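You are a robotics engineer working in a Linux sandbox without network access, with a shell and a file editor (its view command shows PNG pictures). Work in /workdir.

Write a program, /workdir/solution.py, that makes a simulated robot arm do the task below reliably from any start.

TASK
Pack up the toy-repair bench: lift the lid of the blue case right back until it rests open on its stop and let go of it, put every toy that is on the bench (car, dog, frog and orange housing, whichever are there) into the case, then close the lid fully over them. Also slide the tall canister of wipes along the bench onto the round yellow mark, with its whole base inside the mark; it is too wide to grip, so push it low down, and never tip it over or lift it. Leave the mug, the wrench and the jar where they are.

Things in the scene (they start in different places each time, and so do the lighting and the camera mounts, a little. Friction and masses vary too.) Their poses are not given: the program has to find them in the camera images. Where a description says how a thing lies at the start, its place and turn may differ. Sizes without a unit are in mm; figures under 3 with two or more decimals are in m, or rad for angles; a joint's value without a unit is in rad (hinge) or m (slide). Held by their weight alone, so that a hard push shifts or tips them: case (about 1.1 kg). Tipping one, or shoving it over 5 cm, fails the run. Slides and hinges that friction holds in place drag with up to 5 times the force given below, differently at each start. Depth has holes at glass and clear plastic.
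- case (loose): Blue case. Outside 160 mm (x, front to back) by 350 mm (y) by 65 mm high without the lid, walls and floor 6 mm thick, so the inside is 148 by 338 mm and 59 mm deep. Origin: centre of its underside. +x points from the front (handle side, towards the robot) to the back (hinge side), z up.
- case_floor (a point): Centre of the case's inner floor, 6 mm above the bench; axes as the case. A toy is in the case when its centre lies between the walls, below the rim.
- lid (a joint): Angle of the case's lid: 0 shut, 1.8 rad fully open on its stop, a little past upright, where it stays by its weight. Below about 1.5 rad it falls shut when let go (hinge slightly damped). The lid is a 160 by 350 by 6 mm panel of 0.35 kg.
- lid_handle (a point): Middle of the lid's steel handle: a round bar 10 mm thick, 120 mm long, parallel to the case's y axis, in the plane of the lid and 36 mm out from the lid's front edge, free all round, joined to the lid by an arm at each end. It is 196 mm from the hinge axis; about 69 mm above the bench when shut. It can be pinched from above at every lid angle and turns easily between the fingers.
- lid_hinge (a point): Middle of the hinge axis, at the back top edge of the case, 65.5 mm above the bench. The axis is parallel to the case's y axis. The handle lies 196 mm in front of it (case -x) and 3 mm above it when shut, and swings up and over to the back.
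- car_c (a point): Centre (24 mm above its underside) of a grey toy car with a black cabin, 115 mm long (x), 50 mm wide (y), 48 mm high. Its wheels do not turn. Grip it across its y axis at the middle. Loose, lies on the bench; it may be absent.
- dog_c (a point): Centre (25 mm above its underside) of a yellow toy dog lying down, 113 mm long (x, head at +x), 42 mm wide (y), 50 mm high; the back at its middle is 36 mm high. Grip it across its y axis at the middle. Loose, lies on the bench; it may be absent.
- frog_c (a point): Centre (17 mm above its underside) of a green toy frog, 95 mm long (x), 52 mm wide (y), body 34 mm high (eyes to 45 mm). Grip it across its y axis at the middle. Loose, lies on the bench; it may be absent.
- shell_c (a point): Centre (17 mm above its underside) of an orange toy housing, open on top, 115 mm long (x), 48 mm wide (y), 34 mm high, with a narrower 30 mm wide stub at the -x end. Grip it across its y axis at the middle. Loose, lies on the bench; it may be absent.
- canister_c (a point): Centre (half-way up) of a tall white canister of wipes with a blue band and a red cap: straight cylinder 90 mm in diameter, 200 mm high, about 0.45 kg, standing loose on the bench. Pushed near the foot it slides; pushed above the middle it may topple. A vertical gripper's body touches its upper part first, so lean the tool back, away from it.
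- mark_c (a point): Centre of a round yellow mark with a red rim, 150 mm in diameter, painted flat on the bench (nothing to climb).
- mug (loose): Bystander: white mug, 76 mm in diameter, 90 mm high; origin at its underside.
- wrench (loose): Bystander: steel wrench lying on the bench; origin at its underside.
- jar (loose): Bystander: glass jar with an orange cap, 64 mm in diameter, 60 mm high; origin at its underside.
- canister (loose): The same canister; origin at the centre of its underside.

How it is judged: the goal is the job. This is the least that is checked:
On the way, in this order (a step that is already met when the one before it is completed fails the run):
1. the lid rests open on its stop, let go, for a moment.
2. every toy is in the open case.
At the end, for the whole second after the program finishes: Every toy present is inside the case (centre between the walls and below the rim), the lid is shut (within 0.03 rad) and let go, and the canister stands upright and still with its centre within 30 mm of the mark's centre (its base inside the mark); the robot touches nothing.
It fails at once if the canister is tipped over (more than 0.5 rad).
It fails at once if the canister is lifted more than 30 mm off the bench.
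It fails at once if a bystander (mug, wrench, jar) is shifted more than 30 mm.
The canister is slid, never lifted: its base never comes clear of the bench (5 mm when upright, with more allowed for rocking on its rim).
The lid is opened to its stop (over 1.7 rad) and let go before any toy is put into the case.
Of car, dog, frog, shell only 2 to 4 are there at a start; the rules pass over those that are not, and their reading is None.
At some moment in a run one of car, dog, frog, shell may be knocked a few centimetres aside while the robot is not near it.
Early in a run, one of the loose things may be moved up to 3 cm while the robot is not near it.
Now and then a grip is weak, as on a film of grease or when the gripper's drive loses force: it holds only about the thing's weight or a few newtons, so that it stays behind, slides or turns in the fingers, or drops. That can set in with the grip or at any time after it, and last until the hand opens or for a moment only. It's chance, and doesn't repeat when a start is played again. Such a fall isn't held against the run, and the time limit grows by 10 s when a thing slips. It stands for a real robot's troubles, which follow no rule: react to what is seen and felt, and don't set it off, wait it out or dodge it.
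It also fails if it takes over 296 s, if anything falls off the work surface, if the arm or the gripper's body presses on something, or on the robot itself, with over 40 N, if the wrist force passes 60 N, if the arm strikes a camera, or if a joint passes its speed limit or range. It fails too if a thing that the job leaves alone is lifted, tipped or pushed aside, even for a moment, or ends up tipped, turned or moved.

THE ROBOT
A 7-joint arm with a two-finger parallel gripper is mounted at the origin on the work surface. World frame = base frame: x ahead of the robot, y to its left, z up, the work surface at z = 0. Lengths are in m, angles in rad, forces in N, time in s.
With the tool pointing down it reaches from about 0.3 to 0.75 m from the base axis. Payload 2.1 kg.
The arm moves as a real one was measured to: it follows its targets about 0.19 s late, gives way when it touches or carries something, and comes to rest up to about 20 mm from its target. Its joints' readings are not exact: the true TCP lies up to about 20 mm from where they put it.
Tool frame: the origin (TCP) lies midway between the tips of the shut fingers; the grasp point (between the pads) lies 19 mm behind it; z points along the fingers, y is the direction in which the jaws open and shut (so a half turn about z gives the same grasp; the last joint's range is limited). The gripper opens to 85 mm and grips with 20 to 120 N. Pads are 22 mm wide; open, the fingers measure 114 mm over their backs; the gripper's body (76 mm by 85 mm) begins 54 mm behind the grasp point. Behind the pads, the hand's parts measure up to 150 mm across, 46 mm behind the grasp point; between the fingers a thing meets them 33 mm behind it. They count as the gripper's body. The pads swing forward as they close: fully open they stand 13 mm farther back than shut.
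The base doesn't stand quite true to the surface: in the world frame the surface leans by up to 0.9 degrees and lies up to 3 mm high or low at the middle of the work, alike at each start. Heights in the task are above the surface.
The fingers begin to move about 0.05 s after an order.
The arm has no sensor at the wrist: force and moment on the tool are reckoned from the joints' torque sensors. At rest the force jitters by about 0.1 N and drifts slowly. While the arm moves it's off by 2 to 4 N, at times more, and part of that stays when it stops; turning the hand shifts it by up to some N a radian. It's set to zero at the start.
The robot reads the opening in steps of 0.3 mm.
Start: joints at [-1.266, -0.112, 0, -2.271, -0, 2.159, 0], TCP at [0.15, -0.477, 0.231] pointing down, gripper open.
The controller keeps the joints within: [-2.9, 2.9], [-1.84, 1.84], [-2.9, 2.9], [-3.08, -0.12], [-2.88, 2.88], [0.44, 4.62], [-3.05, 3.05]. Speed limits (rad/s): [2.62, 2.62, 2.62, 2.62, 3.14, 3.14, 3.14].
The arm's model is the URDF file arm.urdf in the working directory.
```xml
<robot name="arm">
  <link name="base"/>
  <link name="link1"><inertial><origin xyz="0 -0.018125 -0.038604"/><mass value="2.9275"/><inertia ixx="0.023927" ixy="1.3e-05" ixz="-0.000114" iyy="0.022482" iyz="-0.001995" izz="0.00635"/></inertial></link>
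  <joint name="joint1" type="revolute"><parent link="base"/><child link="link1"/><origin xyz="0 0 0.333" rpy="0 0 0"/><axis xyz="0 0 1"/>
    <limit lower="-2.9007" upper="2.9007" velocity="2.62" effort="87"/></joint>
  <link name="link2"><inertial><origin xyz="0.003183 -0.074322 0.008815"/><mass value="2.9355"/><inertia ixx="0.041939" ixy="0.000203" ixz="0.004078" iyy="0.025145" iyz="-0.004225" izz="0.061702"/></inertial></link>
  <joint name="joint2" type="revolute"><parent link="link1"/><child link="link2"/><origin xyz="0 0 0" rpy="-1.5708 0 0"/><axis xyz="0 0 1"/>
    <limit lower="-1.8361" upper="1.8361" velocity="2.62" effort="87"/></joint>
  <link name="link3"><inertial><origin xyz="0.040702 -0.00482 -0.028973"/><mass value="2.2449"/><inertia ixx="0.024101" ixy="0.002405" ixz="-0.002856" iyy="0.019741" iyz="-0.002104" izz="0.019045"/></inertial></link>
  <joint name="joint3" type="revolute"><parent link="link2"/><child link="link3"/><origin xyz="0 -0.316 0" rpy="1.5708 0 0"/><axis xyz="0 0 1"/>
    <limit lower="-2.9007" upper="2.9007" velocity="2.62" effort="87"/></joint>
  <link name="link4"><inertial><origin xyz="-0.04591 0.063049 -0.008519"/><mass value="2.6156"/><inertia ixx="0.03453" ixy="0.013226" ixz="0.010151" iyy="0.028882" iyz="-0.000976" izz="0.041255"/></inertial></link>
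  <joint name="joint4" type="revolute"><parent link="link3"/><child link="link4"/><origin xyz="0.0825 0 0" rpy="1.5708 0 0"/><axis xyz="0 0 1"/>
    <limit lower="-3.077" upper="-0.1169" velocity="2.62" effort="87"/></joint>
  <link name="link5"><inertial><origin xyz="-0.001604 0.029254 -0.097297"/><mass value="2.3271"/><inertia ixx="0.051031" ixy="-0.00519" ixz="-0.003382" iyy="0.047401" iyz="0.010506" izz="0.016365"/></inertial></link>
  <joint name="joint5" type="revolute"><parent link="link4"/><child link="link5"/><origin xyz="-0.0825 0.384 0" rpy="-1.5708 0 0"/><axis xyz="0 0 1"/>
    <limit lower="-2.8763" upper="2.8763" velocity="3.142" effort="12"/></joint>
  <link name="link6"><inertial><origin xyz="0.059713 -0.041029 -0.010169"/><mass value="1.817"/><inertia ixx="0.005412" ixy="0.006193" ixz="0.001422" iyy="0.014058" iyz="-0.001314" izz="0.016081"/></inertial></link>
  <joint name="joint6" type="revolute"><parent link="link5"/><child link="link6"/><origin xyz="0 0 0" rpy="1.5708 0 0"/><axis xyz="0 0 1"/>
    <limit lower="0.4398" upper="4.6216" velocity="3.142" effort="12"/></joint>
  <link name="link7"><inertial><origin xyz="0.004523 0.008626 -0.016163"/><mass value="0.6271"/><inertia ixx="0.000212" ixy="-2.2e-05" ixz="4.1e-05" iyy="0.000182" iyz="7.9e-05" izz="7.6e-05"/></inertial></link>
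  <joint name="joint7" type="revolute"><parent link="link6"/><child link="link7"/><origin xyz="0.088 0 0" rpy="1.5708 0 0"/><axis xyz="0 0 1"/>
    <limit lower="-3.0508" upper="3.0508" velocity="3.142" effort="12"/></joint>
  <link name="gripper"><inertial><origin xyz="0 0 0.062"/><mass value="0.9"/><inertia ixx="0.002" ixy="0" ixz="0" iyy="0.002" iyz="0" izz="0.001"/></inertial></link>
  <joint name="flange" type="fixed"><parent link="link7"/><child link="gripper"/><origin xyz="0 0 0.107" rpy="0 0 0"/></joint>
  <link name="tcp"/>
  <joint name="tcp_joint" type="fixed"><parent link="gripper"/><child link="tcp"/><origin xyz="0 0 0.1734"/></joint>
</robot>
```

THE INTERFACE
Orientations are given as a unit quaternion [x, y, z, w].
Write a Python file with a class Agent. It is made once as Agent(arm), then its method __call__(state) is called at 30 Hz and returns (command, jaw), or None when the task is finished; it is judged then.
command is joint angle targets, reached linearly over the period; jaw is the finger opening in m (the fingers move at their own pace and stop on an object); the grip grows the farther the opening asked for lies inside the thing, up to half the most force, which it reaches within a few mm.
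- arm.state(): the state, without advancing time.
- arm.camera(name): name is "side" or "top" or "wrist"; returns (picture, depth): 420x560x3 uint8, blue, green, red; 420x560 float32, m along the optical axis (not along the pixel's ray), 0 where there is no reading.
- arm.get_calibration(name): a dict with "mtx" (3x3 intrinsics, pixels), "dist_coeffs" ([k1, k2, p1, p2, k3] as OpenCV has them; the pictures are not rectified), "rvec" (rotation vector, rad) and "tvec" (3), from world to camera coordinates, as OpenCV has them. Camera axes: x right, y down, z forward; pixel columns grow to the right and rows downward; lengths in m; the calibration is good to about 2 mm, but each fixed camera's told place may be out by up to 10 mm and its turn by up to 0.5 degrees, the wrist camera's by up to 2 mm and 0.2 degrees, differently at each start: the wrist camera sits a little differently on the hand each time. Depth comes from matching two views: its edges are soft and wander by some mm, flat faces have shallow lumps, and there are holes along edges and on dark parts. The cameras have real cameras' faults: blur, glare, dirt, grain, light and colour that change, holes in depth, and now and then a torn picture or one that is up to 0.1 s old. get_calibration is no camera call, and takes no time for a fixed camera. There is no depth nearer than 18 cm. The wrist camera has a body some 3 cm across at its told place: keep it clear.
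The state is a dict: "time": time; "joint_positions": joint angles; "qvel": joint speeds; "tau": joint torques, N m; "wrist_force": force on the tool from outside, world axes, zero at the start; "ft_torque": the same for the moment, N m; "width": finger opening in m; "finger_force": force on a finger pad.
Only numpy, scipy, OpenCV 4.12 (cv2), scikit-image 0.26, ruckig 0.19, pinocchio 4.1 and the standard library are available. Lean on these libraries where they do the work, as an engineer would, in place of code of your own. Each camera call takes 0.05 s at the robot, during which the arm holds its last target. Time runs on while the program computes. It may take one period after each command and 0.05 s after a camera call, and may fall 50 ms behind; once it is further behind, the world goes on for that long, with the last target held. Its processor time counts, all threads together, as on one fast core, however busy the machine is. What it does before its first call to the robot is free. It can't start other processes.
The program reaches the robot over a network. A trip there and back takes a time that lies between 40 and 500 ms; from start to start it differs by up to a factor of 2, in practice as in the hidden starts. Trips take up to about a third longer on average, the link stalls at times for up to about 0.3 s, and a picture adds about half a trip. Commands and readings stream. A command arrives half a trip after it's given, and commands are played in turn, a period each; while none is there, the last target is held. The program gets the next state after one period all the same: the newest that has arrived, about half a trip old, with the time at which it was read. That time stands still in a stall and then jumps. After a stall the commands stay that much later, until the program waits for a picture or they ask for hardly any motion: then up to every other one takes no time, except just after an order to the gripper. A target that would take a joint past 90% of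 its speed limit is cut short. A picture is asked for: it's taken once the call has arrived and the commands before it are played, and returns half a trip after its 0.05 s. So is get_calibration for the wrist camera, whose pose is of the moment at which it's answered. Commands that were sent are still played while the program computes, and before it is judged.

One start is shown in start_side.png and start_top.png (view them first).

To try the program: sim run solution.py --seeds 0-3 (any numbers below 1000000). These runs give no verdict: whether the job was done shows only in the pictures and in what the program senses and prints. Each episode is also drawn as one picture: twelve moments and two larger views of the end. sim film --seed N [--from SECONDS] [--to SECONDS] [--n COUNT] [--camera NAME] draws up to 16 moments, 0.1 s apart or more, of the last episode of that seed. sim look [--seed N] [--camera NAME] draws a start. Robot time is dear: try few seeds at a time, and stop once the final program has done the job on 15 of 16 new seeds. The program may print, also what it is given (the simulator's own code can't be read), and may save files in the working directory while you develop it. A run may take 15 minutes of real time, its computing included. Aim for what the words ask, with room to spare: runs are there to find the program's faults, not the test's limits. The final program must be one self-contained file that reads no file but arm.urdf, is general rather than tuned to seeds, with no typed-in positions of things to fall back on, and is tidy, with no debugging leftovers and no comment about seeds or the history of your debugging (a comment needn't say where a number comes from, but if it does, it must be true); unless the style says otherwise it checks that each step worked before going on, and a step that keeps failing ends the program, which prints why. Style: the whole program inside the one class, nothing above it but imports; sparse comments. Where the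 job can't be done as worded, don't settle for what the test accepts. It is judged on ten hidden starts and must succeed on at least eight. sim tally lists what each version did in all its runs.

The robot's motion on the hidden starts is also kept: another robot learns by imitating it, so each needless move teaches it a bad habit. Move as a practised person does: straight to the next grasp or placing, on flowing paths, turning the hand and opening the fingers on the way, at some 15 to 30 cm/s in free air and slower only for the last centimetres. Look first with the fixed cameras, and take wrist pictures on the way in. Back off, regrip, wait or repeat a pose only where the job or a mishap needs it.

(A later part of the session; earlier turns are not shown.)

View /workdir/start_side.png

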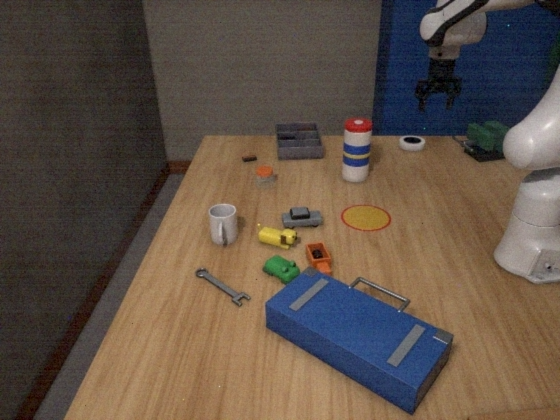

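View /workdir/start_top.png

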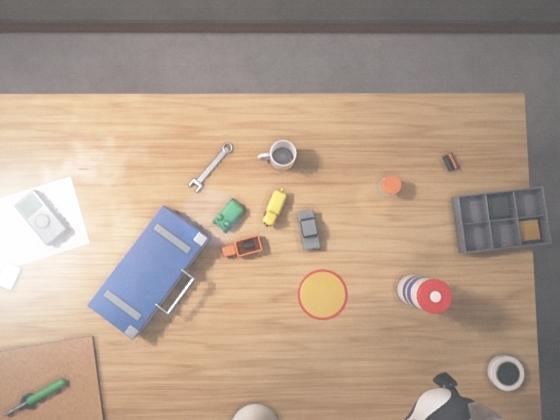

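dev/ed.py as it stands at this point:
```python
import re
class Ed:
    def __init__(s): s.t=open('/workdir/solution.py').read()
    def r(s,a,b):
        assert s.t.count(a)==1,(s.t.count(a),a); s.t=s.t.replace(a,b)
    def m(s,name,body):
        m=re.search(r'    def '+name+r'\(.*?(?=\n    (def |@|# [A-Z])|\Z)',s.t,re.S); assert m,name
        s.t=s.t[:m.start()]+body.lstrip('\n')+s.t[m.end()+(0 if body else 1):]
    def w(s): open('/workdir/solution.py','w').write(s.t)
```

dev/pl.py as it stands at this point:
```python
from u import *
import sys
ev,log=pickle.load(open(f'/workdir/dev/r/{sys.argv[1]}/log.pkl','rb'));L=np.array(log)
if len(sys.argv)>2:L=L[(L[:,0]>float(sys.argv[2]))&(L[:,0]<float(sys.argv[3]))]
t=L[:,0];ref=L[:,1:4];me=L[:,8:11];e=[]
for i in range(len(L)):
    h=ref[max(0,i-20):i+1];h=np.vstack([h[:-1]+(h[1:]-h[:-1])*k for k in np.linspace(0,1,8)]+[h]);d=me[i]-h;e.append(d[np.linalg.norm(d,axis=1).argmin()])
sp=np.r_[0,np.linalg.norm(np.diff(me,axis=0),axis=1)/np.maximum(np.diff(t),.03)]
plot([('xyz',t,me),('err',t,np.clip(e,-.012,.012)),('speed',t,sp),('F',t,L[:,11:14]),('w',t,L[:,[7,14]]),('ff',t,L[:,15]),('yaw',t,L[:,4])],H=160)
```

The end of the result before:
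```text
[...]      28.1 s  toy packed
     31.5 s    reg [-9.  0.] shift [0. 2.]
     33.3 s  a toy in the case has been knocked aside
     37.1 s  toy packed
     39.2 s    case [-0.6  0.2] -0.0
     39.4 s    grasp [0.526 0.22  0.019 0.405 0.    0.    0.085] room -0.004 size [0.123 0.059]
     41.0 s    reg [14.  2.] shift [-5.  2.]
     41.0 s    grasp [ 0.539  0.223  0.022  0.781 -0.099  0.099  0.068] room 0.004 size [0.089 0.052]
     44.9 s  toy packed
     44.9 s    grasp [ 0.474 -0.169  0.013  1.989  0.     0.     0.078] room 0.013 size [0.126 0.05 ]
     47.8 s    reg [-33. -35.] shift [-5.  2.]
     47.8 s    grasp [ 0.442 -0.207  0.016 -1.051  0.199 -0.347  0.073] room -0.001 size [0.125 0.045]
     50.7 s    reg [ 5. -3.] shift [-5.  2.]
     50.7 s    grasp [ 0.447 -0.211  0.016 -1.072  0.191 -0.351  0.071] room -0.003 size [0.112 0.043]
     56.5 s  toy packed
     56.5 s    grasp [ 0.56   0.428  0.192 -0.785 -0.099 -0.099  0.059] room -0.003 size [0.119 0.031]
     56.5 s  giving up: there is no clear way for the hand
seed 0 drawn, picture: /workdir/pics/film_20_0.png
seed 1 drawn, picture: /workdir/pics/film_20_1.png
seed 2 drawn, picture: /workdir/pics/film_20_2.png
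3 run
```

```bash
cd /workdir/dev; python3 - <<'E'
from ed import *
e=Ed()
a=e.t.index("            pose = self.forward(self.joints()) @ self.mount if");b=e.t.index("        pose[2] -= plane[0]")
e.t=e.t[:a]+'''            pose = self.forward(self.joints()) @ self.mount if name == "wrist" else camera.pose.copy()
            pose[:2, 3] += self.shift.get(name, 0)
            sample = cv2.transform(camera.rays[::4, ::4] * depth[::4, ::4, None], pose[:3])[depth[::4, ::4] > 0]
            plane = self.fit_bench(sample if self.case is None else sample[~self.near_case(sample[:, :2], 0.005)])
            if plane is not None:
                break
        else:
            raise self.Stuck(f"the {name} camera does not show the bench")
        if name == "wrist":
            self.update_bench(plane, pose[:2, 3])
        elif self.case is None:
            # The bench's true lean is known from the wrist camera; this takes out a fixed camera's tilt.
            slope = plane - self.bench
            pose[:3, :3] = camera.pose[:3, :3] = pin.exp3(np.array([-slope[1], slope[0], 0.0])) @ pose[:3, :3]
            plane = self.bench + [0, 0, slope @ [pose[0, 3], pose[1, 3], 1]]
        valid = depth > 0
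'''+e.t[b:]
e.r('''    @staticmethod
    def fit_bench(''','''    def update_bench(self, plane, xy):
        """Averages the wrist camera's sightings of the bench: its slope, and its height under the camera."""
        self.bench_sightings.append(np.r_[plane[:2], xy, plane @ [*xy, 1]])
        seen = np.array(self.bench_sightings)
        slope = np.median(seen[:, :2], axis=0)
        self.bench = np.r_[slope, np.median(seen[-3:, 4] - seen[-3:, 2:4] @ slope)]

    @staticmethod
    def fit_bench(''')
e.r("self.bench = np.zeros(3)\n","self.bench, self.bench_sightings = np.zeros(3), []\n")
e.r("raised = (self.map > 0.0085) & ~self.case_zone() & ~self.disc","raised = (self.map > 0.0085) & (self.map < 0.13) & ~self.case_zone()\n        raised &= ~self.disc")
e.w()
E
cd ..; sim film --seed 1 --from 39 --to 47 --n 16; cd dev; python3 pl.py 565895 35 54
```

View /workdir/pics/part_0_1.png

View /workdir/m.png

```text
picture: /workdir/pics/part_1_1.png
```

```text
The path /workdir/pics/part_0_1.png does not exist. Please provide a valid path.
```

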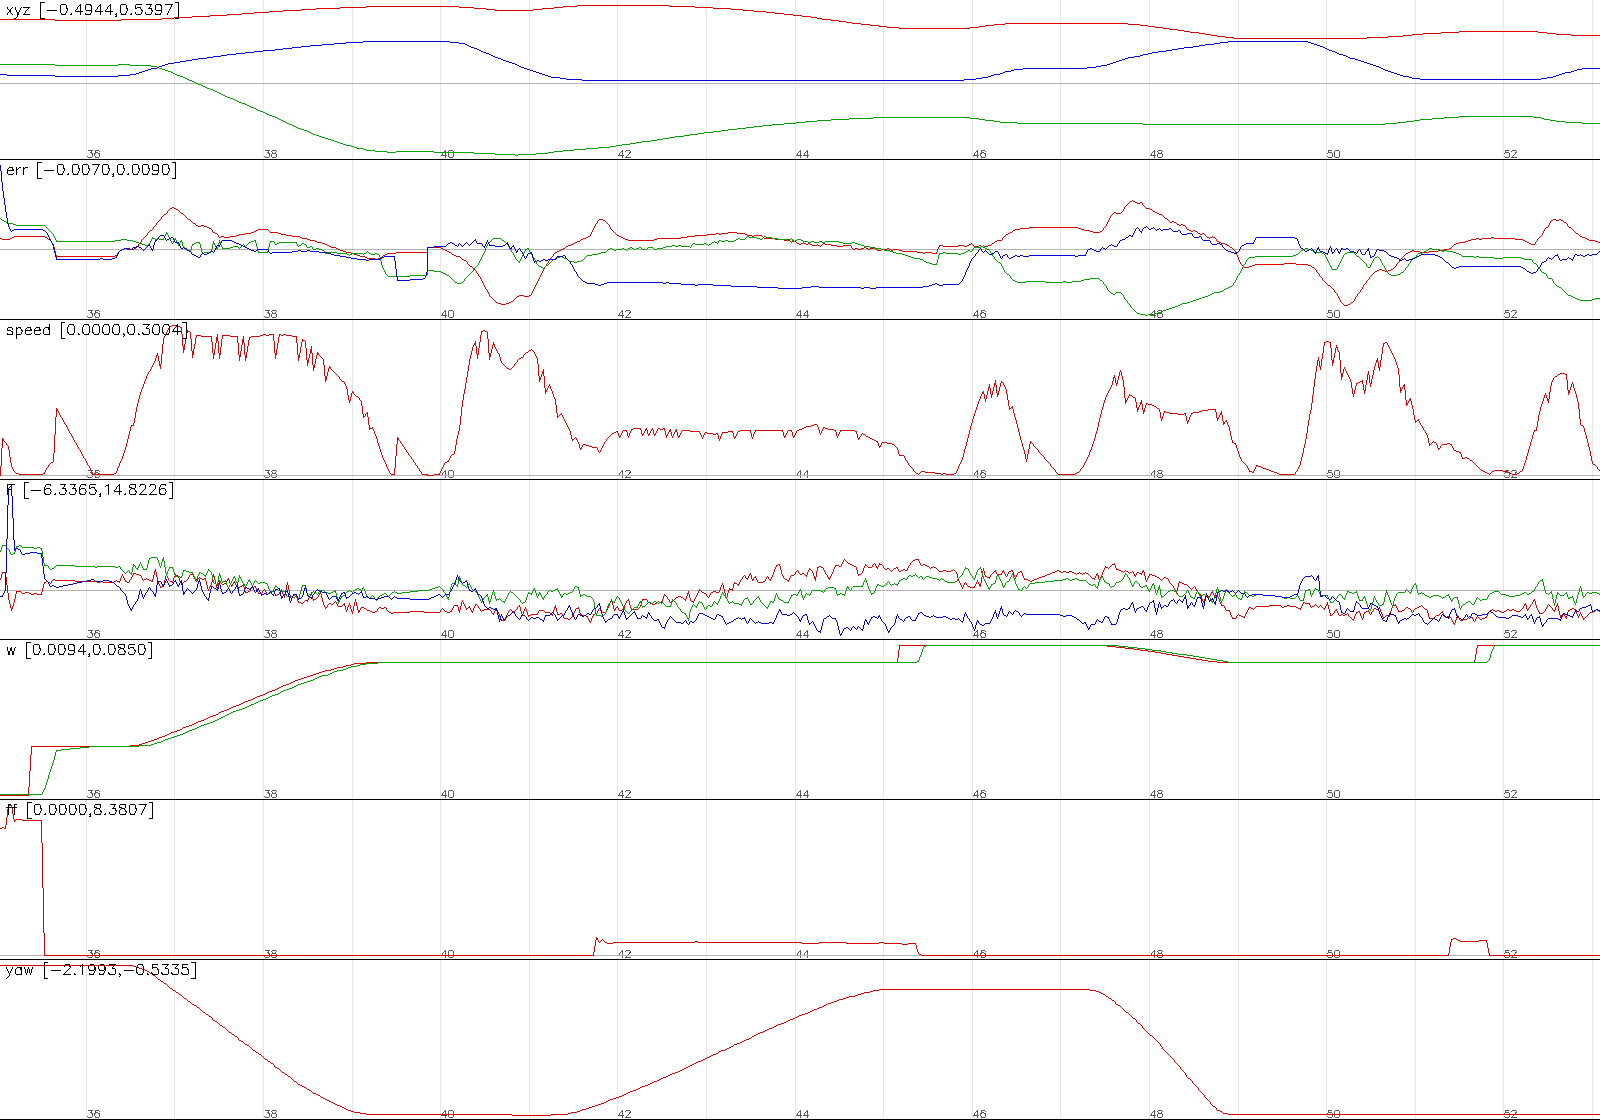

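View /workdir/pics/part_1_1.png

```bash
cd /workdir/dev; python3 pl.py 565895 30 36.5
```

View /workdir/m.png

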